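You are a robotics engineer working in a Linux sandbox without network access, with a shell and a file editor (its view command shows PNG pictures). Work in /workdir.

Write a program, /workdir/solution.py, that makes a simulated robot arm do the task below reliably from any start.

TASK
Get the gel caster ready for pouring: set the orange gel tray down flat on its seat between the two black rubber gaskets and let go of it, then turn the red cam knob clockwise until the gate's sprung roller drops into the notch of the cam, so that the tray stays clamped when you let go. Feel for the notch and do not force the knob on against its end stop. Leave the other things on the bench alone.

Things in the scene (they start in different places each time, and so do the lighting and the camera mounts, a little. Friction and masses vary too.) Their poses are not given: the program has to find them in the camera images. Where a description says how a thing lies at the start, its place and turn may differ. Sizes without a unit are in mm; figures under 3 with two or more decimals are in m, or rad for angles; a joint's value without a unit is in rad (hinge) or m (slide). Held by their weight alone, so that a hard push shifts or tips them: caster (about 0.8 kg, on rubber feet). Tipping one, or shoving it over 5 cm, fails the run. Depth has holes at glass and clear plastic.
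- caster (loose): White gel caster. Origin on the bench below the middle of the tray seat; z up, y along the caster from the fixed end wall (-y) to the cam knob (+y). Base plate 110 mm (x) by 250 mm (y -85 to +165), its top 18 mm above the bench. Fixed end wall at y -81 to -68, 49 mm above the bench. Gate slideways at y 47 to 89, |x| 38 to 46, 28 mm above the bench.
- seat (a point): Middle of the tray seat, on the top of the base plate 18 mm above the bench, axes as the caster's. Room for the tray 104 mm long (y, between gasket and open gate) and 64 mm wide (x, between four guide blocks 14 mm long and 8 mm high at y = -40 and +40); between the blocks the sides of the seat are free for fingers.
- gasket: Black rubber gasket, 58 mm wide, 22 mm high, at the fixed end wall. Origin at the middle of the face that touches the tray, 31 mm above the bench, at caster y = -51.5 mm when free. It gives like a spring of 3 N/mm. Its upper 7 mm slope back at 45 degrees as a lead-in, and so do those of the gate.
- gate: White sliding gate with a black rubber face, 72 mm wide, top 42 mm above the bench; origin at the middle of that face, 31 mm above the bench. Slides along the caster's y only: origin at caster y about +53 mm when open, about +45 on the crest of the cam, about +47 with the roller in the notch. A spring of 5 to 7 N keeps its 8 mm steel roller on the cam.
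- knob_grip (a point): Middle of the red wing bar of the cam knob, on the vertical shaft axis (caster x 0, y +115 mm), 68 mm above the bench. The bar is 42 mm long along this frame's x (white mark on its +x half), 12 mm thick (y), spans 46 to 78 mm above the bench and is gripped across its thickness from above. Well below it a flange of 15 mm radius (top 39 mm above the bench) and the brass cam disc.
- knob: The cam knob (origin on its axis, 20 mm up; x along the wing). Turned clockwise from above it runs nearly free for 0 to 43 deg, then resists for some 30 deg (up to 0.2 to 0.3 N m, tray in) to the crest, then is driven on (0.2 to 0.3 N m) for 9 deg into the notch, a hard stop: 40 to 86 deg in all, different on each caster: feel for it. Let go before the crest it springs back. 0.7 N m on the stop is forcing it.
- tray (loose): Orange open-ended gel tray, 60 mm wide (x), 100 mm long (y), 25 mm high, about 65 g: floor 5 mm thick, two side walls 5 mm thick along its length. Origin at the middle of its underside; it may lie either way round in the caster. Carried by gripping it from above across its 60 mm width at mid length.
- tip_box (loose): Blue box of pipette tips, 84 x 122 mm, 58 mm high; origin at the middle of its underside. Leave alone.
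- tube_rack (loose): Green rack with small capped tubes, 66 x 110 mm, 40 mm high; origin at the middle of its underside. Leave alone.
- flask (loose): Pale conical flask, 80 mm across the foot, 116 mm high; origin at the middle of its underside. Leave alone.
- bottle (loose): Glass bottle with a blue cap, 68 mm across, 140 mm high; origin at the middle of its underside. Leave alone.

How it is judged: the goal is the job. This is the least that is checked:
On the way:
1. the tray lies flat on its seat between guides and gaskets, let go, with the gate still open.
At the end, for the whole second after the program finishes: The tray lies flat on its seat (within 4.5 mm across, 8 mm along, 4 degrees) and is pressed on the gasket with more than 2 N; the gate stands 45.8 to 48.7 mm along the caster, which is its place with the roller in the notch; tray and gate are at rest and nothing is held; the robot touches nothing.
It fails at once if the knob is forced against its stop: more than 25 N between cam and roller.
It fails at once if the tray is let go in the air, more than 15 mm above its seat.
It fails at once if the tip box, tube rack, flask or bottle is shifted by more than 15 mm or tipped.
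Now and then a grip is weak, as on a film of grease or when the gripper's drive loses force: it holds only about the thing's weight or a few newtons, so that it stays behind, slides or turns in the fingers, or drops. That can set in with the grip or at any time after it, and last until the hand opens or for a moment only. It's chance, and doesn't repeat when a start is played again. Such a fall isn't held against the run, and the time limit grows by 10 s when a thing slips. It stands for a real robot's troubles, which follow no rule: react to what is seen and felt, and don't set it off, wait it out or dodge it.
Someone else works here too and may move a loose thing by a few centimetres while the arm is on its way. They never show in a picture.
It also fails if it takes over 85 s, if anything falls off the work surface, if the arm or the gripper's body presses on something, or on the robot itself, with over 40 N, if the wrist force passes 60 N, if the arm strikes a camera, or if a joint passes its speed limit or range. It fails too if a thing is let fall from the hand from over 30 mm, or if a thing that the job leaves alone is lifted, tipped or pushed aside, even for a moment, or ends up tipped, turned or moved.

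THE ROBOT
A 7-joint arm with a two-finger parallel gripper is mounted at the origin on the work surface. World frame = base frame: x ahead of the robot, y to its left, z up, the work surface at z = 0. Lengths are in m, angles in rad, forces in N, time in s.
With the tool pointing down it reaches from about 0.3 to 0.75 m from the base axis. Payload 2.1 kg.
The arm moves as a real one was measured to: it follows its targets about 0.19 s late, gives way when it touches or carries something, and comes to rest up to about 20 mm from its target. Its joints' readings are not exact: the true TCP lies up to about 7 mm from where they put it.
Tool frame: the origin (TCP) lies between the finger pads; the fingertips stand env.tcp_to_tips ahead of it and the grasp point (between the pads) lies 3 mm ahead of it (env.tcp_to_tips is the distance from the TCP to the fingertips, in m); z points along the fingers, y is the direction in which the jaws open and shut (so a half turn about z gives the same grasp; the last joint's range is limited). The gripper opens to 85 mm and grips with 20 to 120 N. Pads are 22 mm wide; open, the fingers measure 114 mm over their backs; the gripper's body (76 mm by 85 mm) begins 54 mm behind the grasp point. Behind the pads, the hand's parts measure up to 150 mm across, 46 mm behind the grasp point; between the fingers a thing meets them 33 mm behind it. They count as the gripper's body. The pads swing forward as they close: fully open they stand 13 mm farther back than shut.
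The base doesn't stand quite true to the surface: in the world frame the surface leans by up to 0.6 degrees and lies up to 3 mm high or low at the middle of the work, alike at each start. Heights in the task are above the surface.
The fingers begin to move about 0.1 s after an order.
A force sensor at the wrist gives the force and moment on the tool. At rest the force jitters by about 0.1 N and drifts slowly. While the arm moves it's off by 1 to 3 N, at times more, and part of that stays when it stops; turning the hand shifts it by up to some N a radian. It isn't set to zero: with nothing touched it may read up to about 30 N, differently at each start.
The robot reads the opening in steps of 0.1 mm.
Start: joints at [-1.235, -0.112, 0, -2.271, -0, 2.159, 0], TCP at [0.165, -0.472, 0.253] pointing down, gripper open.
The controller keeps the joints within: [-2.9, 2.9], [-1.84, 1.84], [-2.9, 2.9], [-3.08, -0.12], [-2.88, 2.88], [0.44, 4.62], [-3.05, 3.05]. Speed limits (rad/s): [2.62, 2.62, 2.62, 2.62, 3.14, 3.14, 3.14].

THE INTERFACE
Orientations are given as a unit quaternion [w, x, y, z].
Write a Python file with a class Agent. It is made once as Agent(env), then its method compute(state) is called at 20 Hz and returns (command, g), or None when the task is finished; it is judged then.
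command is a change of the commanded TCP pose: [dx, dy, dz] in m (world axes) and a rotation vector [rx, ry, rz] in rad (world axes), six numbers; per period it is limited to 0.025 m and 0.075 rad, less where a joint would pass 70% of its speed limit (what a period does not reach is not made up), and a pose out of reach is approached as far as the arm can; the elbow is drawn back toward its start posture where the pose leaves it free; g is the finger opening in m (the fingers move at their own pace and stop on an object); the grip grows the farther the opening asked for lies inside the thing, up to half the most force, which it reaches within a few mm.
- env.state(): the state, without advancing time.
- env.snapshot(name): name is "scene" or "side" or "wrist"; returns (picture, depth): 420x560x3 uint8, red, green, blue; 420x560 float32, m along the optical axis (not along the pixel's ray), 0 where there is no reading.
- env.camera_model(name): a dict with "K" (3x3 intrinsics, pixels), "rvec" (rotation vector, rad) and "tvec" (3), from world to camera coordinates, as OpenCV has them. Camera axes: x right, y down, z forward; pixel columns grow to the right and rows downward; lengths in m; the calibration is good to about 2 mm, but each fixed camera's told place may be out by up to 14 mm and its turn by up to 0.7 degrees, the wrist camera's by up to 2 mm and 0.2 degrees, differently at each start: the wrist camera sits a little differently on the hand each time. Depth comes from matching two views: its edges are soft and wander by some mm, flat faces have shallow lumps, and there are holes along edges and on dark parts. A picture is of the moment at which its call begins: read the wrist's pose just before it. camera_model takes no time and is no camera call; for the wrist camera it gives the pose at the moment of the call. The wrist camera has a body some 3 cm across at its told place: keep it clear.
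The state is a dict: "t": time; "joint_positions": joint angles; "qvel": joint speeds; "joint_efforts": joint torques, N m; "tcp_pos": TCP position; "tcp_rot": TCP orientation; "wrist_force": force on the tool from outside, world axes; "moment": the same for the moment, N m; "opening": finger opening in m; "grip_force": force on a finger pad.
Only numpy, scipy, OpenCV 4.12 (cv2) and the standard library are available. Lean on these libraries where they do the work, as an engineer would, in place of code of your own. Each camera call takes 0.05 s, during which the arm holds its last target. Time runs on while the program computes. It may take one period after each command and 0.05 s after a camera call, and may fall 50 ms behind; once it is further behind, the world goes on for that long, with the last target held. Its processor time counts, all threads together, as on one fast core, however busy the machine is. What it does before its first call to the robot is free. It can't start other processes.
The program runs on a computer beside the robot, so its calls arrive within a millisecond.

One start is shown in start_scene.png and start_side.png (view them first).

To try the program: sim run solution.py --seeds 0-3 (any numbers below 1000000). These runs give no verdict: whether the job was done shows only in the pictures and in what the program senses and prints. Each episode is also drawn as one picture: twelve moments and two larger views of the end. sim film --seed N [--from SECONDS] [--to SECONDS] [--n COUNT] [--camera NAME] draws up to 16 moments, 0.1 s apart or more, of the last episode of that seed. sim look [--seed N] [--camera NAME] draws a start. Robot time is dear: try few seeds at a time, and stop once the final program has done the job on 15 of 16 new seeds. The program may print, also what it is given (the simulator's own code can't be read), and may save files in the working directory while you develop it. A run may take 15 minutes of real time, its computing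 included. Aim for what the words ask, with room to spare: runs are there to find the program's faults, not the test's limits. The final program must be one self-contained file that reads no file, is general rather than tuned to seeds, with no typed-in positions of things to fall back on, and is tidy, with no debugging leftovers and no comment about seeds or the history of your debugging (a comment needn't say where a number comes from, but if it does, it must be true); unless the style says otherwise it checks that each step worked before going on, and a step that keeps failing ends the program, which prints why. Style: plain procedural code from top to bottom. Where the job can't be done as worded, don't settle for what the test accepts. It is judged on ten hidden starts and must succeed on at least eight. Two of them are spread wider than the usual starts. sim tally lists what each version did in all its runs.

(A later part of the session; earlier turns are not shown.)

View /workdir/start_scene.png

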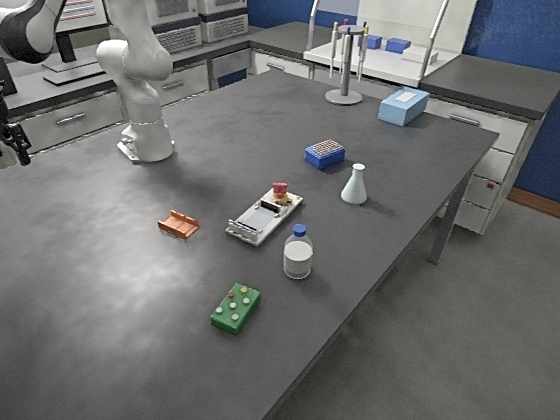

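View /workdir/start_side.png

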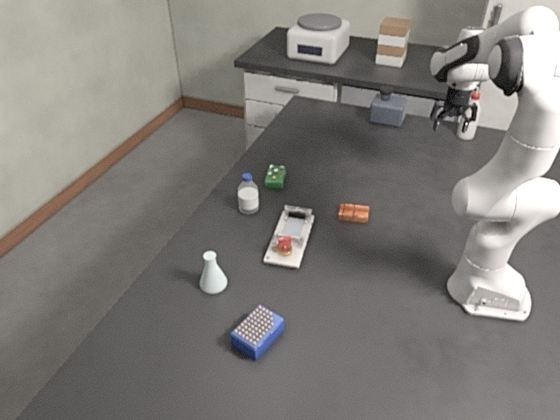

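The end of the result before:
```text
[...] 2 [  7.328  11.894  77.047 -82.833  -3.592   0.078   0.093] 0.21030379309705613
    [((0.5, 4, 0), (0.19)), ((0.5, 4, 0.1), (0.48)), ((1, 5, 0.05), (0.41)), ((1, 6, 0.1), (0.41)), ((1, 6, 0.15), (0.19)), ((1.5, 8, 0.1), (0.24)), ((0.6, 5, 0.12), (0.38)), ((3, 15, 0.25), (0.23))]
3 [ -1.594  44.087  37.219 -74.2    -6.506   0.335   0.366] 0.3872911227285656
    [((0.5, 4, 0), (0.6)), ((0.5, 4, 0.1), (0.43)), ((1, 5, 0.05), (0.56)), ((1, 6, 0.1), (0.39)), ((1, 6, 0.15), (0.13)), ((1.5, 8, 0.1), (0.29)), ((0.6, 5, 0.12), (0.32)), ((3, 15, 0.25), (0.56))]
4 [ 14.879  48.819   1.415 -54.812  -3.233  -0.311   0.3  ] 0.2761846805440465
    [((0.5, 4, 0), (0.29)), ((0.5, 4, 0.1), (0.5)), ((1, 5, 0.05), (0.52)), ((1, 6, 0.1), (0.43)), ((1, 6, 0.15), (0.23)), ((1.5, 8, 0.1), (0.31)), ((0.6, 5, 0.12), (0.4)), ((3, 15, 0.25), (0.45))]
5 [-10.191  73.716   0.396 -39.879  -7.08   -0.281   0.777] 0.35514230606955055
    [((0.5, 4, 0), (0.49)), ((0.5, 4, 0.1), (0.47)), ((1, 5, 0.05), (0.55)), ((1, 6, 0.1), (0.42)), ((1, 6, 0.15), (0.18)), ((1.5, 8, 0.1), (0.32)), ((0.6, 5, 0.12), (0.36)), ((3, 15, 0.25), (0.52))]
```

```bash
cd /workdir; cat > solution.py <<'E'
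"""Seat the gel tray in the caster and clamp it with the cam knob.

The job is a generator that yields one arm command per control period; job() near
the end of the file tells it from start to finish. Poses are 4x4 matrices in the
world frame, lengths are in m and angles in rad.
"""
from types import SimpleNamespace

import cv2
import numpy as np
from scipy.optimize import least_squares
from scipy.spatial.transform import Rotation

DT = 0.05
DEG = np.pi / 180

# Things
SEAT_Z = 0.018
SEAT_Y = 0.00075                # midway between the gasket and the open gate
TRAY_WIDTH = 0.060
KNOB_Y = 0.115
WING_TOP = 0.078
GATE_BAR = 0.007                # from the gate's rubber face to its white top bar
GATE_OPEN = 0.053
GATE_CLAMPED = (0.0455, 0.049)

# Hand
TRAY_OPENING = 0.076
TRAY_SQUEEZE = 0.050
TRAY_TIPS = 0.016               # TCP to fingertips with the jaws at the tray's width
KNOB_OPENING = 0.040
KNOB_SQUEEZE = 0.0
WRIST_RANGE = 2.8               # usable turn of the last joint, each way
TOUCH = 6.0                     # N

# Heights above the bench
LOOK_Z = 0.17                   # TCP, above everything on the bench
CARRY_Z = 0.095                 # tray's underside, above the knob
HOVER_Z = 0.058                 # tray's underside, above the end wall
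KNOB_GRIP_Z = 0.071             # TCP

CELL = 0.003                    # height map grid
LEVELS = (0.009, 0.031, 0.060)  # heights that tell bench, plate, walls and knob apart


class GiveUp(Exception):
    """A step keeps failing; the message says which."""


# ---------------------------------------------------------------- geometry

def pose(position=(0, 0, 0), rotvec=(0, 0, 0)):
    result = np.eye(4)
    result[:3, :3] = Rotation.from_rotvec(rotvec).as_matrix()
    result[:3, 3] = position
    return result


def flat(x, y, z, yaw=0.0):
    return pose((x, y, z), (0, 0, yaw))


def hand_at(x, y, z, yaw):
    """Tool pose that points down, with its x axis at the given yaw."""
    return flat(x, y, z, yaw) @ pose(rotvec=(np.pi, 0, 0))


def on_plane(point, normal):
    """Frame at a point, tilted by the least angle that takes z to the normal."""
    return pose(point, Rotation.align_vectors([normal], [[0, 0, 1]])[0].as_rotvec())


def transform(frame, points):
    return points @ frame[:3, :3].T + frame[:3, 3]


def into(frame, points):
    return (points - frame[:3, 3]) @ frame[:3, :3]


def relative(frame, other):
    return np.linalg.inv(frame) @ other


def difference(to, start):
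    """Shift and rotation vector, in world axes, from one pose to another."""
    turn = Rotation.from_matrix(to[:3, :3] @ start[:3, :3].T)
    return np.r_[to[:3, 3] - start[:3, 3], turn.as_rotvec()]


def displaced(start, change):
    result = pose(start[:3, 3] + change[:3], change[3:])
    result[:3, :3] = result[:3, :3] @ start[:3, :3]
    return result


def raised(start, height):
    return flat(0, 0, height) @ start


def yaw_of(frame):
    return np.arctan2(frame[1, 0], frame[0, 0])


def tilt_of(frame):
    return np.arccos(min(1.0, abs(frame[2, 2])))


def wrap(angle, period=2 * np.pi):
    return (angle + period / 2) % period - period / 2


def bearing(frame):
    return np.arctan2(frame[1, 3], frame[0, 3])


def wrist_angle(tool):
    """About the angle of the last joint for a tool pose that points down."""
    return wrap(bearing(tool) - yaw_of(tool))


def half_turned(frame):
    return frame @ flat(0, 0, 0, np.pi)


# ---------------------------------------------------------------- seeing

def fit_plane(points, inliers, tolerance):
    """Frame on the plane through the inliers, which are chosen anew as it settles."""
    for _ in range(4):
        centre = points[inliers].mean(axis=0)
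        normal = np.linalg.eigh(np.cov(points[inliers].T))[1][:, 0]
        inliers = abs((points - centre) @ normal) < tolerance
    return on_plane(centre, normal * np.sign(normal[2]))


def look(arm, name="wrist"):
    """Take a picture; give its points in the world and their heights above the bench."""
    tool = tool_pose(arm.env.state())
    model = arm.env.camera_model(name)
    picture, depth = arm.env.snapshot(name)
    depth = cv2.medianBlur(depth, 3)
    camera = np.linalg.inv(pose(model["tvec"], model["rvec"]))
    K = model["K"]
    row, column = np.indices(depth.shape)
    rays = np.dstack([(column - K[0, 2]) / K[0, 0], (row - K[1, 2]) / K[1, 1], np.ones(depth.shape)])
    points = transform(camera, rays * depth[..., None])
    reach = np.hypot(points[..., 0], points[..., 1])
    valid = (depth > 0) & (reach > 0.18) & (reach < 1.0) & (points[..., 0] > 0) & (points[..., 2] > -0.04)

    sample = points[::5, ::5][valid[::5, ::5]]
    counts, steps = np.histogram(sample[:, 2], bins=np.arange(-0.024, 0.0121, 0.003))
    level = steps[counts.argmax()] + 0.0015
    tolerance = 0.002 if name == "wrist" else 0.007
    bench = fit_plane(sample, abs(sample[:, 2] - level) < 2 * tolerance, tolerance)
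    height = (points - bench[:3, 3]) @ bench[:3, 2]

    hue, saturation, value = cv2.split(cv2.cvtColor(picture, cv2.COLOR_RGB2HSV))
    coloured = valid & (saturation > 70) & (value > 45)
    in_hand = into(tool, points)
    is_hand = (abs(in_hand[..., 0]) < 0.045) & (abs(in_hand[..., 1]) < 0.08) & (in_hand[..., 2] < 0.024)
    return SimpleNamespace(picture=picture, depth=depth, K=K, camera=camera, tool=tool, bench=bench,
                           points=points, height=height, surroundings=valid & ~is_hand,
                           orange=coloured & (hue >= 6) & (hue <= 15))


def sample_image(view, image, points, interpolation=cv2.INTER_LINEAR):
    """Values of an image at a 2-D array of world points, NaN outside the picture."""
    pixels = into(view.camera, points) @ view.K.T
    pixels = (pixels[..., :2] / pixels[..., 2:]).astype(np.float32)
    return cv2.remap(image, pixels, None, interpolation, borderValue=np.nan)


def find_edges(view, image, frame, points, normals, reach, hidden):
    """Distance along each normal to where the image falls most steeply.

    NaN where there is no clear edge, or where something stands more than `hidden` in front.
    """
    step = 0.00025
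    along = np.arange(-reach - 0.001, reach + 0.001, step)
    lines = transform(frame, points[:, None] + along[:, None] * normals[:, None])
    profiles = sample_image(view, image, lines)
    fall = cv2.GaussianBlur(np.nan_to_num(profiles[:, :-4] - profiles[:, 4:]), (7, 1), 0)
    peak = fall[:, 1:-1].argmax(axis=1) + 1
    before, top, after = (fall[np.arange(len(peak)), peak + k] for k in (-1, 0, 1))
    fraction = np.clip(0.5 * (before - after) / np.minimum(before - 2 * top + after, -1e-6), -1, 1)
    distance = along[peak + 2] + fraction * step

    beside = distance[:, None] + np.array([-0.002, 0.002])
    beside = transform(frame, points[:, None] + beside[..., None] * normals[:, None])
    seen = sample_image(view, view.depth, beside, cv2.INTER_NEAREST)
    free = (seen == 0) | (seen > into(view.camera, beside)[..., 2] - hidden)
    return np.where((top > 12) & free.all(axis=1), distance, np.nan)


def fit_outline(view, image, frame, edges, hidden):
    """Slide and turn a frame in its own plane until its edges lie on those of the image.

    An edge is (start, end, normal), the normal pointing from bright to dark.
    """
    points = [np.linspace(a, b, int(np.linalg.norm(np.subtract(a, b)) / 0.002)) for a, b, _ in edges]
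    normals = np.vstack([np.tile(edge[2], (len(p), 1)) for edge, p in zip(edges, points)])
    points = np.vstack(points)
    slopes = np.c_[normals[:, :2], np.cross(points, normals)[:, 2]]
    for reach in (0.007, 0.003, 0.002):
        distance = find_edges(view, image, frame, points, normals, reach, hidden)
        found = np.isfinite(distance)
        if found.sum() < 20:
            return None
        fit = least_squares(lambda x: 1000 * (slopes[found] @ x - distance[found]), np.zeros(3),
                            loss="cauchy", f_scale=200 * reach)
        frame = frame @ flat(fit.x[0], fit.x[1], 0, fit.x[2])
    across, along = abs(normals[found][abs(fit.fun) < 0.7, :2]).sum(axis=0)
    return frame if across >= 15 and along >= 6 else None


def tray_points(view):
    """Points of the largest orange patch."""
    mask = cv2.morphologyEx((view.orange & (view.height < 0.25)).astype(np.uint8), cv2.MORPH_OPEN, np.ones((3, 3)))
    count, labels = cv2.connectedComponents(cv2.dilate(mask, np.ones((15, 15))))
    if count < 2:
        return np.empty((0, 3))
    return view.points[(labels == np.bincount(labels[mask > 0]).argmax()) & (mask > 0)]


def find_tray(view):
    """Pose of the upright tray in a wrist view, its +y end toward the camera's side of the hand."""
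    points = tray_points(view)
    if len(points) < 600:
        return None
    points = points[::len(points) // 4000 + 1]

    # The floor is the plane that faces upward and holds the most points.
    a, b, c = points[np.random.default_rng(0).integers(len(points), size=(3, 150))]
    normals = np.cross(b - a, c - a)
    normals /= np.linalg.norm(normals, axis=1, keepdims=True) + 1e-12
    near = (abs(points @ normals.T - (a * normals).sum(axis=1)) < 0.0012) & (abs(normals[:, 2]) > 0.6)
    if near.sum(axis=0).max() < 200:
        return None
    floor = fit_plane(points, near[:, near.sum(axis=0).argmax()], 0.0012)

    # The tops of the walls are two lines 55 mm apart.
    local = into(floor, points)
    tops = local[abs(local[:, 2] - 0.020) < 0.004, :2]
    if len(tops) < 40:
        return None
    yaws = yaw_of(view.tool) + np.arange(0, 180, 1.5) * DEG
    across = tops @ np.array([np.cos(yaws), np.sin(yaws)])
    middle = np.percentile(across, (2, 98), axis=0).mean(axis=0)
    misfit = abs(abs(across - middle) - 0.0275).mean(axis=0)
    best = misfit.argmin()
    if misfit[best] > 0.004:
        return None
    tray = floor @ flat(0, 0, -0.005, yaws[best]) @ flat(middle[best], 0, 0)
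    back, front = np.percentile(into(tray, points)[:, 1], (0.3, 99.7))
    tray = tray @ flat(0, (back + front) / 2 if front - back > 0.094 else front - 0.050, 0)

    # The outline runs along the top of a face that is turned away, else along its foot.
    eye = into(tray, view.camera[:3, 3])
    edges = []
    for side in (-1, 1):
        z = 0.025 if side * eye[0] < 0.030 else 0.0
        edges.append(((side * 0.030, -0.047, z), (side * 0.030, 0.047, z), (side, 0, 0)))
        z = 0.005 if side * eye[1] < 0.050 else 0.0
        edges.append(((-0.020, side * 0.050, z), (0.020, side * 0.050, z), (0, side, 0)))
    redness = view.picture[..., 0].astype(np.float32) - view.picture[..., 2]
    return fit_outline(view, redness, tray, edges, hidden=0.03)


def caster_template(yaw):
    """For each of LEVELS: positive where the caster stands higher, negative where lower."""
    grid = np.arange(-50, 51) * CELL
    x, y = np.meshgrid(grid, grid)
    x, y = abs(x * np.cos(yaw) + y * np.sin(yaw)), y * np.cos(yaw) - x * np.sin(yaw) + 0.040
    height = np.zeros(x.shape)
    for half_width, start, end, top in ((0.055, -0.085, 0.165, 0.018), (0.048, -0.081, -0.068, 0.049),
                                        (0.029, -0.066, -0.052, 0.040), (0.036, 0.052, 0.066, 0.042),
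                                        (0.006, 0.066, 0.092, 0.038)):
        height[(x < half_width) & (y > start) & (y < end)] = top
    from_knob = np.hypot(x, y - KNOB_Y)
    height[from_knob < 0.025] = 0.035
    height[from_knob < 0.016] = WING_TOP
    region = (x < 0.072) & (abs(y - 0.040) < 0.140)
    return np.dstack([region * np.where(height > level, gain, -1.0)
                      for level, gain in zip(LEVELS, (1, 3, 5))]).astype(np.float32)


def match_caster(views, centre, span, yaws):
    """Rough pose of the caster within `span` of `centre`, from a height map of the views."""
    cells = (np.array(span) / CELL).astype(int) + 50
    bench = views[0].bench
    middle = into(bench, centre)[:2]
    heights = np.full(2 * cells[::-1] + 1, -1.0)
    for view in views:
        use = view.surroundings & ~view.orange & (view.height < 0.09)
        index = np.rint((into(bench, view.points[use])[:, :2] - middle) / CELL).astype(int)
        inside = (abs(index) <= cells).all(axis=1)
        np.maximum.at(heights, tuple((index[inside] + cells).T[::-1]), view.height[use][inside])
    layers = np.dstack([np.where(heights > level, 1.0, -0.5 * (heights > -1)) for level in LEVELS])
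    layers = layers.astype(np.float32)
    peaks = [cv2.minMaxLoc(cv2.matchTemplate(layers, caster_template(yaw), cv2.TM_CCORR)) for yaw in yaws]
    best = np.argmax([peak[1] for peak in peaks])
    x, y = middle + (np.array(peaks[best][3]) + 50 - cells) * CELL
    return bench @ flat(x, y, 0, yaws[best]) @ flat(0, -0.040, 0)


def whiteness(view):
    return view.picture.min(axis=2).astype(np.float32)


def find_caster(view, guess, empty):
    """Pose of the caster in a wrist view. While it is empty its gate and gasket are landmarks too."""
    caster = match_caster([view], transform(guess, np.array([0, 0.040, 0])), (0.07, 0.07),
                          yaw_of(guess) + np.arange(-24, 25, 3) * DEG)
    eye = into(caster, view.camera[:3, 3])
    edges = [((side * 0.055, -0.060, SEAT_Z), (side * 0.055, 0.160, SEAT_Z), (side, 0, 0))
             for side in (-1, 1) if side * eye[0] < 0.057]
    if eye[1] < 0.167:
        edges.append(((-0.050, 0.165, SEAT_Z), (0.050, 0.165, SEAT_Z), (0, 1, 0)))
    if empty and eye[1] > 0:
        edges.append(((-0.027, GATE_OPEN + GATE_BAR, 0.042), (0.027, GATE_OPEN + GATE_BAR, 0.042), (0, -1, 0)))
    elif empty:
        edges.append(((-0.025, -0.0515, 0.035), (0.025, -0.0515, 0.035), (0, -1, 0)))
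    return fit_outline(view, whiteness(view), caster, edges, hidden=0.018)


def find_gate(view, caster):
    """Place of the gate's face along the caster, from the front edge of its white bar."""
    points = np.linspace((-0.022, 0.050 + GATE_BAR, 0.042), (0.022, 0.050 + GATE_BAR, 0.042), 23)
    normals = np.tile((0, -1, 0), (len(points), 1))
    distance = find_edges(view, whiteness(view), caster, points, normals, 0.006, 0.018)
    return 0.050 - np.nanmedian(distance) if np.isfinite(distance).sum() >= 6 else None


def find_wing(view, caster):
    """Yaw of the knob's wing bar on the caster, up to a half turn."""
    local = into(caster, view.points[view.surroundings & (abs(view.height - WING_TOP) < 0.003)])
    top = local[np.hypot(local[:, 0], local[:, 1] - KNOB_Y) < 0.028, :2]
    if len(top) < 150:
        return None
    _, (width, length), angle = cv2.minAreaRect((1000 * top).astype(np.float32))
    if not (36 < max(width, length) < 48 and min(width, length) < 18):
        return None
    return wrap(angle * DEG + (0 if width > length else np.pi / 2), np.pi)


def is_seated(tray, caster):
    on_caster = relative(caster, tray)
    x, y, z = on_caster[:3, 3]
    return (abs(x) < 0.003 and abs(y) < 0.006 and abs(z - SEAT_Z) < 0.002
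            and tilt_of(on_caster) < 2 * DEG and abs(wrap(yaw_of(on_caster), np.pi)) < 3.5 * DEG)


# ---------------------------------------------------------------- moving

def tool_pose(state):
    return pose(state["tcp_pos"], Rotation.from_quat(state["tcp_rot"], scalar_first=True).as_rotvec())


def send(arm, wanted):
    """One period: bring the commanded pose toward `wanted`, then read the arm."""
    change = difference(wanted, arm.command)
    change[:3] *= min(1.0, 0.024 / (np.linalg.norm(change[:3]) + 1e-9))
    change[3:] *= min(1.0, 0.072 / (np.linalg.norm(change[3:]) + 1e-9))
    arm.command = displaced(arm.command, change)
    last_time, last_tool = arm.state["t"], arm.tool
    arm.state = yield change, arm.opening
    arm.tool = tool_pose(arm.state)
    arm.speed = difference(arm.tool, last_tool) / max(arm.state["t"] - last_time, DT)


def servo(arm, speed=np.zeros(6), acceleration=np.zeros(6)):
    """One period of tracking arm.target, making up for the arm's lag, sag and joint friction."""
    error = difference(arm.target, arm.tool)
    scale = np.repeat((0.001, 0.004), 3)
    stuck = abs(arm.speed) < scale
    arm.trim += DT * np.where(stuck, 9.0, 3.5) * np.clip(error, -2.5 * scale, 2.5 * scale)
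    arm.trim = np.clip(arm.trim, -22 * scale, 22 * scale)
    lead = 0.19 * speed + 0.018 * acceleration
    yield from send(arm, displaced(arm.target, arm.trim + lead + 0.5 * error + 0.08 * (speed - arm.speed)))


def rest(arm, seconds):
    """Leave the commanded pose as it is; gives the mean force and moment meanwhile."""
    readings = []
    for _ in range(round(seconds / DT)):
        yield from send(arm, arm.command)
        readings.append(np.r_[arm.state["wrist_force"], arm.state["moment"]])
    return np.mean(readings, axis=0)


def stop_here(arm):
    arm.target = arm.tool
    yield from send(arm, displaced(arm.target, arm.trim))


def move(arm, goal, speed=0.2, until=None):
    """Move smoothly to a pose. Gives False if `until()` came true and stopped it on the way."""
    start = arm.target
    spin = wrap(bearing(goal) - bearing(start)) - wrist_angle(goal) + wrist_angle(start)
    spin = np.array([0, 0, 0, 0, 0, spin])
    remainder = difference(displaced(goal, -spin), start)
    total = remainder + spin
    duration = 0.45 + max(np.linalg.norm(total[:3]) / speed, np.linalg.norm(total[3:]) / 0.7)
    steps = int(np.ceil(duration / DT))
    for u in np.arange(1, steps + 1) / steps:
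        share = u ** 3 * (10 - 15 * u + 6 * u * u)
        arm.target = displaced(displaced(start, share * remainder), share * spin)
        yield from servo(arm, total * 30 * (u * (1 - u)) ** 2 / duration,
                         total * 60 * u * (1 - u) * (1 - 2 * u) / duration ** 2)
        if until and until():
            yield from stop_here(arm)
            return False
    return True


def settle(arm, tolerance=0.002, seconds=1.5):
    """Hold the target until the hand is on it and nearly still."""
    scale = np.repeat((tolerance, 8 * tolerance), 3)
    for _ in range(round(seconds / DT)):
        yield from servo(arm)
        on_target = (abs(difference(arm.target, arm.tool)) < scale).all()
        if on_target and (abs(arm.speed) < 4 * scale).all():
            break


def lower(arm, goal, speed):
    """Move to a pose but stop at a touch. Gives True if it touched."""
    free = arm.state["wrist_force"]
    arrived = yield from move(arm, goal, speed, lambda: np.linalg.norm(arm.state["wrist_force"] - free) > TOUCH)
    return not arrived


def rise(arm, height, until=None):
    """Go straight up until the TCP is at least this high."""
    gain = height - arm.target[2, 3]
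    return gain < 0.002 or (yield from move(arm, raised(arm.target, gain), until=until))


def set_fingers(arm, opening):
    """Order an opening and wait until the fingers stand still."""
    arm.opening = opening
    yield from rest(arm, 0.25)
    for _ in range(20):
        before = arm.state["opening"]
        yield from rest(arm, 0.1)
        if abs(arm.state["opening"] - before) < 0.0003:
            break


def holds_tray(arm):
    return abs(arm.state["opening"] - TRAY_WIDTH) < 0.005


# ---------------------------------------------------------------- the tray

def survey(arm):
    """Rough places of the caster, the tray and all that stands tall, from the fixed cameras."""
    views = [look(arm, "scene"), look(arm, "side")]
    caster = match_caster(views, np.array([0.5, 0, 0]), (0.33, 0.6), np.arange(0, 360, 10) * DEG)
    patch = max((tray_points(view) for view in views), key=len)
    tall = np.vstack([view.points[view.surroundings & (view.height > 0.05) & (view.height < 0.16)]
                      for view in views])
    return SimpleNamespace(caster=caster, tray_spot=np.median(patch, axis=0) if len(patch) > 60 else None,
                           tall=tall, free_spot=None)


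def tallest_along(points, start, end, radius):
    """Height of the tallest thing within `radius` of a line on the bench."""
    offsets, line = points[:, :2] - start[:2], end[:2] - start[:2]
    share = np.clip(offsets @ line / (line @ line + 1e-9), 0, 1)
    heights = points[np.linalg.norm(offsets - share[:, None] * line, axis=1) < radius, 2]
    return np.sort(heights)[-10] if len(heights) >= 10 else 0.0


def locate_tray(arm, scene):
    """Bring the wrist camera over the tray; gives the view and the tray's pose."""
    for _ in range(4):
        if scene.tray_spot is not None:
            goal = hand_at(*scene.tray_spot[:2], LOOK_Z, yaw_of(arm.target))
            if abs(wrist_angle(goal)) > WRIST_RANGE:
                goal = hand_at(*scene.tray_spot[:2], LOOK_Z, bearing(goal))
            yield from rise(arm, LOOK_Z)
            yield from move(arm, goal)
            yield from settle(arm, 0.004)
            view = look(arm)
            tray, patch = find_tray(view), tray_points(view)
            if len(patch) > 300:
                scene.tray_spot = np.median(patch, axis=0)
                if tray is not None and np.linalg.norm(tray[:2, 3] - scene.tray_spot[:2]) < 0.03:
                    return view, tray
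                continue
        scene.tray_spot = survey(arm).tray_spot
    raise GiveUp("the tray is not to be found standing upright")


def plan_grip(view, tray, like):
    """Tool pose across the tray, turned the way nearest to `like`, where the fingers have room."""
    others = view.surroundings & (cv2.dilate(view.orange.astype(np.uint8), np.ones((9, 9))) == 0)
    x, y, z = into(tray, view.points[others]).T
    beside = (abs(x) > 0.034) & (abs(x) < TRAY_OPENING / 2 + 0.016)
    options = [(shift, tips) for shift in (0, 0.012, -0.012, 0.028, -0.028) for tips in (0.006, 0.013)]
    in_the_way = [max(15, (beside & (abs(y - shift) < 0.015) & (z > tips - 0.002)).sum()) for shift, tips in options]
    shift, tips = options[np.argmin(in_the_way)]
    grip = tray @ hand_at(0, shift, tips + TRAY_TIPS, -np.pi / 2)
    return min((grip, half_turned(grip)),
               key=lambda g: (abs(wrist_angle(g)) > WRIST_RANGE, abs(wrist_angle(g) - wrist_angle(like))))


def over_seat(caster, height):
    """Tray pose above the seat, with the camera toward the knob if the wrist can turn that far."""
    tray = caster @ flat(0, SEAT_Y, height)
    return tray if abs(wrist_angle(tray @ hand_at(0, 0, 0, -np.pi / 2))) < WRIST_RANGE else half_turned(tray)


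def pick_tray(arm, scene, view, tray):
    """Line up over the tray, look again, and close on it. Gives True if it is gripped."""
    arm.opening = TRAY_OPENING
    placing = over_seat(scene.caster, 0) @ hand_at(0, 0, 0, -np.pi / 2)
    grip = plan_grip(view, tray, placing)
    for _ in range(3):
        planned = grip
        yield from move(arm, grip @ flat(0, 0, -0.075))
        yield from settle(arm)
        view = look(arm)
        tray = find_tray(view)
        if tray is None:
            return False
        grip = plan_grip(view, tray, planned)
        if np.linalg.norm(difference(grip, planned)[:3]) < 0.006:
            break
    scene.tray_spot = tray[:3, 3]
    if abs(into(view.bench, tray[:3, 3])[2]) < 0.003:
        scene.free_spot = tray
    yield from lower(arm, grip, 0.08)
    if np.linalg.norm(difference(grip, arm.tool)[:3]) > 0.008:
        print("something is in the way of the fingers")
        yield from move(arm, grip @ flat(0, 0, -0.06))
        return False
    yield from settle(arm, 0.001, 0.5)
    yield from set_fingers(arm, TRAY_SQUEEZE)
    yield from stop_here(arm)
    return holds_tray(arm) and arm.state["grip_force"] > 15


def carry(arm, scene, goal):
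    """Take the held tray over everything in between to a tool pose. False if it is lost."""
    def lost():
        return not holds_tray(arm)

    height = max(CARRY_Z, tallest_along(scene.tall, arm.target[:3, 3], goal[:3, 3], 0.10) + 0.03) + 0.025
    above = raised(goal, max(0.0, height - goal[2, 3]))
    return (yield from rise(arm, height, lost)) and (yield from move(arm, above, 0.16, lost))


def sits_well(tray_in_hand):
    """Whether the fingers would come down between the guide blocks and clear of the plate."""
    x, _, z = np.linalg.inv(tray_in_hand @ flat(0, 0, 0, -np.pi / 2))[:3, 3]
    return abs(x) < 0.016 and 0.018 < z < 0.034 and tilt_of(tray_in_hand) < 10 * DEG


def put_back(arm, scene, tray_in_hand):
    """Set a badly held tray down on the free spot that it came from."""
    spot = min((scene.free_spot, half_turned(scene.free_spot)),
               key=lambda s: abs(wrist_angle(s @ hand_at(0, 0, 0, -np.pi / 2))))
    if tray_in_hand is not None and tilt_of(tray_in_hand) < 30 * DEG:
        goal = spot @ np.linalg.inv(tray_in_hand)
    else:
        goal = spot @ hand_at(0, 0, TRAY_TIPS + 0.006, -np.pi / 2)
    if (yield from carry(arm, scene, goal)):
        yield from settle(arm)
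        yield from lower(arm, raised(goal, -0.002), 0.05)


def place_tray(arm, scene):
    """Carry the tray to the caster and lower it on the seat, or leave it where it can be gripped anew."""
    tray_in_hand = np.linalg.inv(hand_at(0, 0, TRAY_TIPS + 0.006, -np.pi / 2))
    if not (yield from carry(arm, scene, over_seat(scene.caster, CARRY_Z) @ np.linalg.inv(tray_in_hand))):
        return
    for _ in range(7):
        yield from settle(arm, 0.0015, 1.0)
        if not holds_tray(arm):
            return
        view = look(arm)
        tray = find_tray(view)
        tray_in_hand = None if tray is None else relative(view.tool, tray)
        if tray is None or not sits_well(tray_in_hand):
            print("the tray has shifted in the fingers")
            break
        caster = find_caster(view, scene.caster, empty=True)
        if caster is None:
            scene.caster = survey(arm).caster
            yield from carry(arm, scene, over_seat(scene.caster, CARRY_Z) @ np.linalg.inv(tray_in_hand))
            continue
        scene.caster = caster

        # Only a look from just above the seat is good enough to go down on.
        hover = over_seat(caster, HOVER_Z) @ np.linalg.inv(tray_in_hand)
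        if np.linalg.norm(difference(hover, arm.tool)[:3]) > 0.006:
            if np.linalg.norm(difference(hover, arm.tool)[:2]) > 0.015:
                yield from move(arm, raised(hover, max(0.0, arm.target[2, 3] - hover[2, 3])))
            yield from move(arm, hover, 0.08)
            continue
        if not (yield from lower(arm, over_seat(caster, 0.046) @ np.linalg.inv(tray_in_hand), 0.03)):
            yield from settle(arm, 0.0006, 1.5)
            yield from lower(arm, over_seat(caster, SEAT_Z - 0.004) @ np.linalg.inv(tray_in_hand), 0.014)
        yield from rest(arm, 0.2)
        tray = find_tray(look(arm))
        if tray is not None and is_seated(tray, caster):
            return
        print("the tray did not go down flat on the seat")
        yield from move(arm, hover, 0.06)
    if holds_tray(arm):
        if scene.free_spot is None:
            raise GiveUp("there is no free spot to set the tray down on")
        yield from put_back(arm, scene, tray_in_hand)


def inspect(arm, scene):
    """Look at the whole caster from above; gives the view if the caster is in it."""
    yield from rise(arm, 0.12)
    goal = over_seat(scene.caster, 0.15) @ hand_at(0, 0, 0, -np.pi / 2)
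    goal[:3, 3] = transform(scene.caster, np.array([0, 0.035 if goal[:3, 0] @ scene.caster[:3, 1] < 0 else 0.09, 0.15]))
    yield from move(arm, goal)
    yield from settle(arm)
    view = look(arm)
    caster = find_caster(view, scene.caster, empty=False)
    if caster is None:
        return None
    scene.caster = caster
    return view


def seat_tray(arm, scene):
    """Get the tray onto its seat and let go; gives the view that shows it there."""
    for _ in range(5):
        view, tray = yield from locate_tray(arm, scene)
        if (yield from pick_tray(arm, scene, view, tray)):
            yield from place_tray(arm, scene)
        scene.tray_spot = arm.tool[:3, 3]
        yield from set_fingers(arm, TRAY_OPENING)
        yield from stop_here(arm)
        if np.linalg.norm(into(scene.caster, scene.tray_spot)[:2]) < 0.03:
            view = yield from inspect(arm, scene)
            tray = view and find_tray(view)
            if tray is not None and is_seated(tray, scene.caster):
                return view
        print("the tray is not on its seat: gripping it anew")
    raise GiveUp("the tray could not be seated")


# ---------------------------------------------------------------- the knob

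def knob_grip(caster, wing, height):
    """Tool pose across the wing bar that leaves the wrist the most room to turn clockwise."""
    grip = caster @ hand_at(0, KNOB_Y, height, wing)
    return min((grip, half_turned(grip)), key=lambda g: abs(wrist_angle(g) + 45 * DEG))


def camera_offset(first, first_caster, second, second_caster):
    """How far off the wrist camera puts things, in tool axes, from two looks with the hand turned between."""
    knob = np.array([0, KNOB_Y, 0])
    jump = (transform(second_caster, knob) - transform(first_caster, knob))[:2]
    turn = (second.tool - first.tool)[:2, :2]
    offset = np.linalg.solve(turn.T @ turn + 0.05 * np.eye(2), turn.T @ jump)
    return offset if np.linalg.norm(offset) < 0.0035 else np.zeros(2)


def feel_for_notch(arm, axis):
    """Turn the gripped knob clockwise over the crest and ease it down into the notch.

    Gives True if the notch was felt. The arm runs without its servo here, so that it
    gives way to the knob instead of dragging the caster.
    """
    zero = (yield from rest(arm, 0.3))[3:] @ axis
    start, start_command, width = arm.tool, arm.command, arm.state["opening"]
    ordered, peak, crest, drive = 0.0, 0.0, None, 0.0
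    felt = False
    while ordered < 100 * DEG:
        ordered += DT * (13 if crest is None else 4) * DEG
        yield from send(arm, displaced(start_command, np.r_[0, 0, 0, -ordered * axis]))
        turned = -difference(arm.tool, start)[3:] @ axis
        resistance = arm.state["moment"] @ axis - zero
        if arm.state["opening"] > width + 0.002:
            print("the knob is turning in the fingers")
            break
        if resistance > 0.45:
            break
        if crest is None:
            peak = max(peak, resistance)
            if peak > 0.08 and resistance < -0.03:
                crest = turned
        else:
            drive = min(drive, resistance)
            if (resistance > 0.03 and drive < -0.08) or turned > crest + 12 * DEG:
                felt = True
                break
    yield from send(arm, displaced(arm.tool, np.r_[difference(arm.command, arm.tool)[:5], 0]))
    return felt


def clamp_tray(arm, scene, view):
    """Turn the knob until the camera shows the gate in its clamping place."""
    for _ in range(5):
        gate = view and find_gate(view, scene.caster)
        if gate and GATE_CLAMPED[0] < gate < GATE_CLAMPED[1] and scene.turned:
            return view
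        wing = view and find_wing(view, scene.caster)
        if wing is not None:
            arm.opening = KNOB_OPENING
            yield from move(arm, knob_grip(scene.caster, wing, 0.135))
            yield from settle(arm, 0.001)
            close_view = look(arm)
            caster = find_caster(close_view, scene.caster, empty=False)
            wing = None if caster is None else find_wing(close_view, caster)
        if wing is not None:
            offset = camera_offset(view, scene.caster, close_view, caster)
            scene.caster = caster
            grip = knob_grip(caster, wing, KNOB_GRIP_Z) @ flat(-offset[0], -offset[1], 0)
            if np.linalg.norm(difference(grip, arm.tool)[:2]) > 0.006:
                yield from move(arm, grip @ flat(0, 0, -0.05))
            if not (yield from lower(arm, grip, 0.05)):
                yield from settle(arm, 0.0006, 1.2)
                yield from set_fingers(arm, KNOB_SQUEEZE)
                if abs(arm.state["opening"] - 0.012) < 0.004:
                    scene.turned = True
                    if not (yield from feel_for_notch(arm, caster[:3, 2])):
                        print("the notch was not felt")
                yield from set_fingers(arm, KNOB_OPENING)
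                yield from stop_here(arm)
        view = yield from inspect(arm, scene)
    raise GiveUp("the gate does not stay in its clamping place")


# ---------------------------------------------------------------- the job

def job(env):
    state = env.state()
    tool = tool_pose(state)
    arm = SimpleNamespace(env=env, state=state, tool=tool, target=tool, command=tool,
                          speed=np.zeros(6), trim=np.zeros(6), opening=TRAY_OPENING)
    try:
        scene = survey(arm)
        scene.turned = False
        view = yield from seat_tray(arm, scene)
        view = yield from clamp_tray(arm, scene, view)
        tray = find_tray(view)
        if tray is None or not is_seated(tray, scene.caster):
            raise GiveUp("the gate is shut, but the tray is not seen flat on its seat")
        print("done: the tray is seated and clamped")
    except GiveUp as reason:
        print("giving up:", reason)


class Agent:
    def __init__(self, env):
        self.steps = job(env)
        self.started = False

    def compute(self, state):
        try:
            command = self.steps.send(state if self.started else None)
        except StopIteration:
            return None
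        self.started = True
        return command
E
cat > off1.py <<'E'
from solution import *
import pickle,glob,time
np.set_printoptions(precision=2,suppress=True,linewidth=200)
class Env:
    def __init__(s,ps): s.ps={p[0]:p for p in ps}; s.st=ps[0][1]
    def state(s): return s.st
    def camera_model(s,n): return s.ps[n][2]
    def snapshot(s,n): return s.ps[n][3:5]
def show(T): return None if T is None else np.r_[T[:3,3]*1e3,yaw_of(T)/DEG,tilt_of(T)/DEG]
if __name__=='__main__':
  for f in sorted(glob.glob('data/p1_*')):
    log,pics=pickle.load(open(f,'rb'))
    t=time.process_time();sc=survey(SimpleNamespace(env=Env(pics[:2])));print('survey',time.process_time()-t,show(sc.caster),sc.tray_spot)
    for i,p in enumerate(pics[2:]):
        t=time.process_time();v=look(SimpleNamespace(env=Env([p])));t1=time.process_time()
        if i<2: print(show(find_tray(v)),end=' ')
        else:
            c=find_caster(v,sc.caster,False);print(show(c),show(find_caster(v,sc.caster,True)),end=' ')
            if c is not None: print(find_gate(v,c),(find_wing(v,c) or 0)/DEG,end=' ')
        print(round(t1-t,3),round(time.process_time()-t1,3))
E
OMP_NUM_THREADS=1 python3 off1.py
```

```text
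survey 0.8464932420000001 [606.72  79.45  -5.56  20.     0.55] [ 0.54 -0.39 -0.  ]
[ 541.8  -383.87    3.86   10.89    0.83] 0.029 0.02
[ 543.09 -383.18    3.63   11.01    0.63] 0.04 0.029
[602.97  75.11   3.85  18.33   0.7 ] [602.92  75.22   3.84  18.32   0.7 ] 0.05354461833668756 31.0190200805664 0.038 0.257
[604.27  76.66   3.52  18.41   0.61] [603.87  77.84   3.51  18.41   0.61] 0.05427226525066362 29.779829025268555 0.032 0.285
[605.33  78.22   4.51  18.51   0.63] [605.3   78.33   4.51  18.51   0.63] 0.05340469266776927 31.106943130493168 0.036 0.276
[604.55  79.06   4.4   18.47   0.48] [604.52  79.16   4.4   18.47   0.48] 0.053900105111009906 29.807785034179688 0.033 0.268
[605.4   77.92   4.68  18.51   0.75] [605.37  78.01   4.68  18.51   0.75] 0.053310050977481295 30.624256134033217 0.035 0.268
survey 0.8704509890000001 [571.06  -9.37  -1.64 -10.     0.71] [ 0.56 -0.26  0.  ]
[ 580.61 -288.39    3.41  -36.87    0.76] 0.038 0.024
[ 581.12 -287.15    3.03  -36.64    0.5 ] 0.035 0.026
[554.9  -27.26   3.39 -16.14   0.68] [554.9  -27.26   3.39 -16.14   0.68] 0.05302012651202676 28.67446899414064 0.034 0.283
[554.85 -25.96   2.9  -15.91   0.6 ] [555.01 -25.36   2.89 -15.93   0.6 ] 0.05377897107697208 29.88542747497557 0.033 0.294
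None [557.1  -24.73   3.68 -16.01   0.63] 0.036 0.282
[555.48 -24.86   3.77 -15.95   0.58] [555.48 -24.84   3.77 -15.95   0.58] 0.05307666777673876 27.909523010253896 0.032 0.241
[556.79 -22.76   3.58 -15.98   0.63] [556.79 -22.73   3.58 -15.98   0.63] 0.05313944682263536 29.354404449462898 0.032 0.257
survey 0.7996815399999999 [546.38 -40.74  15.82 -20.     0.58] [ 0.49 -0.34  0.02]
[ 488.79 -352.02    3.19  -83.61    0.71] 0.032 0.025
[ 490.76 -351.31    2.94  -83.46    0.5 ] 0.042 0.032
[551.36 -52.4    3.91 -19.02   0.65] [551.32 -52.51   3.91 -19.02   0.65] 0.05258983515726868 27.010839462280273 0.037 0.269
[552.7  -51.41   3.62 -18.76   0.57] [552.73 -51.25   3.62 -18.78   0.57] 0.05319903165861615 26.82632827758789 0.03 0.275
[553.84 -49.95   4.47 -19.     0.58] [553.79 -50.07   4.48 -19.02   0.58] 0.05253861502773361 28.13431739807128 0.032 0.275
[552.56 -50.16   4.25 -18.89   0.34] [552.53 -50.25   4.25 -18.89   0.34] 0.052701514222630065 27.174686431884766 0.03 0.276
[554.86 -48.67   4.52 -18.79   0.75] [554.83 -48.75   4.52 -18.79   0.75] 0.05271405564888846 26.924873352050774 0.034 0.276
```

```bash
cd /workdir; cat > tail.py <<'E'

# ---- dev logging
import pickle as _pk, time as _tm, sys as _sys
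np.set_printoptions(precision=1,suppress=True,linewidth=200)
_L=SimpleNamespace(log=[],pics=[],t=0,env=None,cur=None)
def _show(T): return None if T is None else np.r_[T[:3,3]*1e3,yaw_of(T)/DEG,tilt_of(T)/DEG]
_look=look
def look(arm,name='wrist'):
    st=arm.env.state();m=arm.env.camera_model(name);im,d=arm.env.snapshot(name);_L.pics.append((name,st,m,im,d))
    return _look(SimpleNamespace(env=SimpleNamespace(state=lambda:st,camera_model=lambda n:m,snapshot=lambda n:(im,d))),name)
_send=send
def send(arm,w):
    f=_sys._getframe(1);names=[]
    while f and len(names)<3: names.append(f.f_code.co_name);f=f.f_back
    _L.log.append((arm.state,arm.target,arm.command,names));_L.t=arm.state['t']
    yield from _send(arm,w)
def _wrapf(n,fmt):
    f=globals()[n]
    def g(*a,**k):
        r=f(*a,**k);print('%5.1f #%d'%(_L.t,len(_L.pics)-1),n,fmt(r,*a));return r
    globals()[n]=g
_wrapf('find_tray',lambda r,v:(_show(r),'hand',None if r is None else _show(relative(v.tool,r))))
_wrapf('find_caster',lambda r,*a:_show(r))
_wrapf('is_seated',lambda r,t,c:(r,_show(relative(c,t))))
_wrapf('find_gate',lambda r,*a:r and round(r*1e3,1))
_wrapf('find_wing',lambda r,*a:r and round(r/DEG,1))
_wrapf('camera_offset',lambda r,*a:r*1e3)
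def _wrapg(n,fmt):
    f=globals()[n]
    def g(*a,**k):
        r=yield from f(*a,**k);print('%5.1f'%_L.t,n,fmt(r,*a));return r
    globals()[n]=g
_wrapg('lower',lambda r,arm,g,s:(r,difference(g,arm.tool)*1e3))
_wrapg('set_fingers',lambda r,arm,o:(round(arm.state['opening']*1e3,1),round(arm.state['grip_force'],1)))
_wrapg('feel_for_notch',lambda r,*a:r)
_A=Agent
class Agent(_A):
    def compute(s,st):
        r=None
        try:
            if st['t']<83: r=_A.compute(s,st)
        finally:
            if r is None:
                n='data/r_%d.pkl'%(int(_tm.time()*10)%10**6);print(n);_pk.dump((_L.log,_L.pics),open(n,'wb'))
        return r
E
cat > go.sh <<'E'
cat solution.py tail.py > dev.py; sim run dev.py --seeds $1 | sed 's/array//g;s/np.float64//g'
E
sh go.sh 0-1
```

```text
seed 0: ran (59.01 s, 0.66 s of it while the program computed)
  peaks (forces smoothed over 0.04 s; joint_speed as a share of its limit): {'wrist_N': 14.08, 'joint_speed': 0.45}
  printed:
      3.2 #2 find_tray (([ 489.2, -351.9,    3.3,   96.4,    0.8]), 'hand', ([   3.5,    4.3,  164.2, -167.2,    0.5]))
      6.3 #3 find_tray (([ 487.2, -350. ,    3.1,  -83.7,    0.1]), 'hand', ([  1.9,   1.9,  97. , -90.7,   0.6]))
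      7.3 #4 find_tray (([ 487.2, -350.5,    3.2,  -83.2,    0.3]), 'hand', ([ 14.4,  -0.9,  96.1, -90.5,   0.2]))
      8.1 #5 find_tray (([ 487.1, -350.5,    3.4,  -83.6,    0.2]), 'hand', ([ 28.8,   0.4,  95. , -89.5,   0.2]))
      9.8 lower (False, ([ 0.3, -0.2,  0.1,  2.5,  0.5, -2.6]))
     10.2 set_fingers (58.2, 67.6)
     14.1 #6 find_tray (([557.9, -14.1, 101.7, -18.5,   0.5]), 'hand', ([-30.3,  -0.6,  30.7, -91.2,   0.2]))
    the tray has shifted in the fingers
     19.8 lower (False, ([ 0.6, -0.5, -1.8,  1.3,  1. ,  2.1]))
     20.2 set_fingers (76.0, 0.0)
    the tray is not on its seat: gripping it anew
     22.0 #7 find_tray (([ 484.1, -352.1,    3.6,   96.2,    0.6]), 'hand', ([-32. ,   1.7, 166.6, -91.2,   0.7]))
     27.0 #8 find_tray (([ 481.4, -352.1,    3. ,  -83.5,    0.2]), 'hand', ([  3. ,   0. ,  96.6, -90.7,   0.4]))
     28.5 lower (False, ([0.1, 0.9, 1.2, 1.2, 0.1, 0.5]))
     29.0 set_fingers (58.7, 68.5)
     32.8 #9 find_tray (([549.4, -40.7, 110.7, -19.2,   0.6]), 'hand', ([ -0.6,  -1.4,  21.7, -90.5,   0.1]))
     32.8 #9 find_caster [551.6 -50.8   3.1 -19.    0.5]
     35.0 #10 find_tray (([551.9, -49.8,  61.4, -18.9,   0.8]), 'hand', ([ -0.8,  -1.4,  21.7, -90.4,   0.1]))
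     35.0 #10 find_caster [552.  -49.9   3.  -18.8   0.4]
     36.0 lower (False, ([ 4.1, -0.2, -0.9, -0.4, -0.7,  1. ]))
     38.8 lower (True, ([-0.5,  0. , -4.1, -0. ,  0.9, -0. ]))
     39.0 #11 find_tray (([552.9, -49.8,  21.1, -18.8,   0.4]), 'hand', ([ -0.1,  -1.7,  21.7, -90.5,   0.1]))
     39.0 #11 is_seated (np.True_, ([ 0.9,  0.2, 18.1,  0.1,  0.1]))
     39.4 set_fingers (76.0, 0.0)
     41.1 #12 find_caster [552.2 -50.7   3.8 -18.9   0.5]
     41.1 #12 find_tray (([553.1, -52.2,  22.1, -19.3,   0.4]), 'hand', ([ 36.5,  -1.3, 131. , -89.1,   0. ]))
     41.1 #12 is_seated (np.True_, ([ 1.4, -1.2, 18.3, -0.4,  0. ]))
     41.1 #12 find_gate 52.8
     41.1 #12 find_wing 30.0
     45.5 #13 find_caster [554.2 -46.8   4.8 -18.9   0.9]
     45.5 #13 find_wing 27.0
     45.5 #13 camera_offset [ 2.4 -0.8]
     47.3 lower (False, ([-0.6,  0.1,  0.6,  0.9, -0. ,  0.2]))
     49.0 set_fingers (10.9, 59.4)
     53.9 feel_for_notch True
     54.4 set_fingers (40.0, 0.0)
     57.5 #14 find_caster [551.7 -50.2   3.7 -18.9   0.4]
     57.5 #14 find_gate 47.3
     57.5 #14 find_tray (([552.8, -52.9,  22.1, -18.9,   0.4]), 'hand', ([ 41.1,  -2.8, 132.9, -90.8,   0.6]))
     57.5 #14 is_seated (np.True_, ([ 2. , -2.3, 18.4, -0. ,  0.1]))
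    done: the tray is seated and clamped
    data/r_175609.pkl
seed 1: ran (84.33 s, 0.33 s of it while the program computed)
  peaks (forces smoothed over 0.04 s; joint_speed as a share of its limit): {'wrist_N': 10.21, 'joint_speed': 0.21}
  printed:
      4.0 #2 find_tray (([ 542. , -384.2,    4. ,   10.9,    0.8]), 'hand', ([ -2.4,   5.4, 166.3, -82.1,   0.9]))
      5.1 #3 find_tray (([ 543.7, -383.3,    3.7,   10.7,    0.6]), 'hand', ([  0.8,  -3.4,  98.5, -89.8,   0.2]))
      6.2 #4 find_tray (([ 543.8, -383.3,    3.8,   10.6,    0.6]), 'hand', ([ 10.2,   1.5,  95.9, -90.4,   0.2]))
      7.1 #5 find_tray (([ 544.1, -383.1,    3.8,   10.9,    0.6]), 'hand', ([ 29.4,  -1.9,  98.4, -90.1,   0. ]))
      8.8 lower (False, ([-2.5,  1.7,  1.5,  2.4,  4.6, -0. ]))
      9.6 set_fingers (58.3, 68.7)
     14.2 #6 find_tray (None, 'hand', None)
    the tray has shifted in the fingers
     19.9 lower (True, ([  3.6,  -0.8, -20.4,   0.5,   0.2,   0.5]))
     20.3 set_fingers (76.0, 0.0)
    the tray is not on its seat: gripping it anew
     22.0 #7 find_tray (([ 533.8, -356.4,    3.7,   10.9,    0.6]), 'hand', ([-27. ,  -0.4, 166.5, -90.1,   0.5]))
     22.9 #8 find_tray (([ 535.8, -356.1,    3.5,   11.1,    0.6]), 'hand', ([  1.5,  -0.2,  98.5, -90.2,   0.4]))
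     23.8 #9 find_tray (([ 536.1, -356.1,    3.5,   10.9,    0.5]), 'hand', ([ 12.4,  -1.2,  96.3, -90. ,   0.1]))
     24.6 #10 find_tray (([ 536.5, -356. ,    3.5,   10.8,    0.6]), 'hand', ([ 28.7,  -1.9,  98.2, -90. ,   0.1]))
     26.1 lower (False, ([-1.3,  0.6,  1.3,  1. ,  1.8, -1.4]))
     26.9 set_fingers (58.7, 68.6)
     31.1 #11 find_tray (([612.6,  54.2,  97.4,  20.5,   0.5]), 'hand', ([ 26.4,   0.4,  22.1, -90.5,   0.2]))
    the tray has shifted in the fingers
     36.6 lower (False, ([ 0.8, -0.5, -1.6,  0.5,  1.8,  0.3]))
     37.0 set_fingers (76.0, 0.0)
    the tray is not on its seat: gripping it anew
     38.8 #12 find_tray (([ 533.2, -357.3,    3.9,   10.4,    0.6]), 'hand', ([ 26. ,   1.6, 166.2, -90.3,   0.3]))
     40.3 #13 find_tray (([ 534.9, -356.6,    3.5,   10.4,    0.5]), 'hand', ([ 28.4,  -1.4,  98.5, -90.1,   0.1]))
     41.8 lower (False, ([-0. ,  1.1,  1.2,  1.7,  2. ,  0.1]))
     42.6 set_fingers (58.7, 68.5)
     46.8 #14 find_tray (([613. ,  53.9,  97. ,  20.7,   0.3]), 'hand', ([ 26.7,   0.3,  22.4, -90.6,   0.2]))
    the tray has shifted in the fingers
     52.4 lower (False, ([ 0. , -0.1, -1.6,  0.3,  2.9,  1.2]))
     52.8 set_fingers (76.0, 0.0)
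    the tray is not on its seat: gripping it anew
     54.6 #15 find_tray (([ 532.1, -357.8,    3.9,   10.2,    0.6]), 'hand', ([ 26.3,   2.8, 166.8, -90.5,   0.4]))
     56.1 #16 find_tray (([ 534. , -357.2,    3.5,   10.1,    0.6]), 'hand', ([ 27.8,  -2.3,  97.9, -89.9,   0.1]))
     57.6 lower (False, ([-0. ,  1.1,  1.3,  1.9,  1.1, -3.1]))
     58.4 set_fingers (58.7, 68.5)
     62.6 #17 find_tray (([612.2,  55.2,  94.3,  20.3,   4.5]), 'hand', ([ 25. ,   0.5,  25.1, -90.3,   4.5]))
    the tray has shifted in the fingers
     68.2 lower (False, ([ 0.1,  0.1, -1.7,  0. ,  1.7,  0.6]))
     68.6 set_fingers (76.0, 0.0)
    the tray is not on its seat: gripping it anew
     70.8 #18 find_tray (([ 530.5, -358.6,    3.8,    9.7,    0.7]), 'hand', ([ 25.2,   2.5, 167.4, -89.9,   0.5]))
     72.0 #19 find_tray (([ 532.1, -357.9,    3.5,    9.7,    0.5]), 'hand', ([ 27.2,  -0.4,  95.2, -90. ,   0.2]))
     73.5 lower (False, ([ 0.6,  0.6,  0.8,  4.3, -0.6, -0.1]))
     74.1 set_fingers (58.7, 68.5)
     78.3 #20 find_tray (([613.3,  52.7,  97.2,  20.8,   0.2]), 'hand', ([ 27.7,   0.2,  22.3, -90.8,   0.2]))
    the tray has shifted in the fingers
    data/r_175944.pkl
seed 0 drawn, picture: /workdir/pics/film_8_0.png
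seed 1 drawn, picture: /workdir/pics/film_8_1.png
2 run
```

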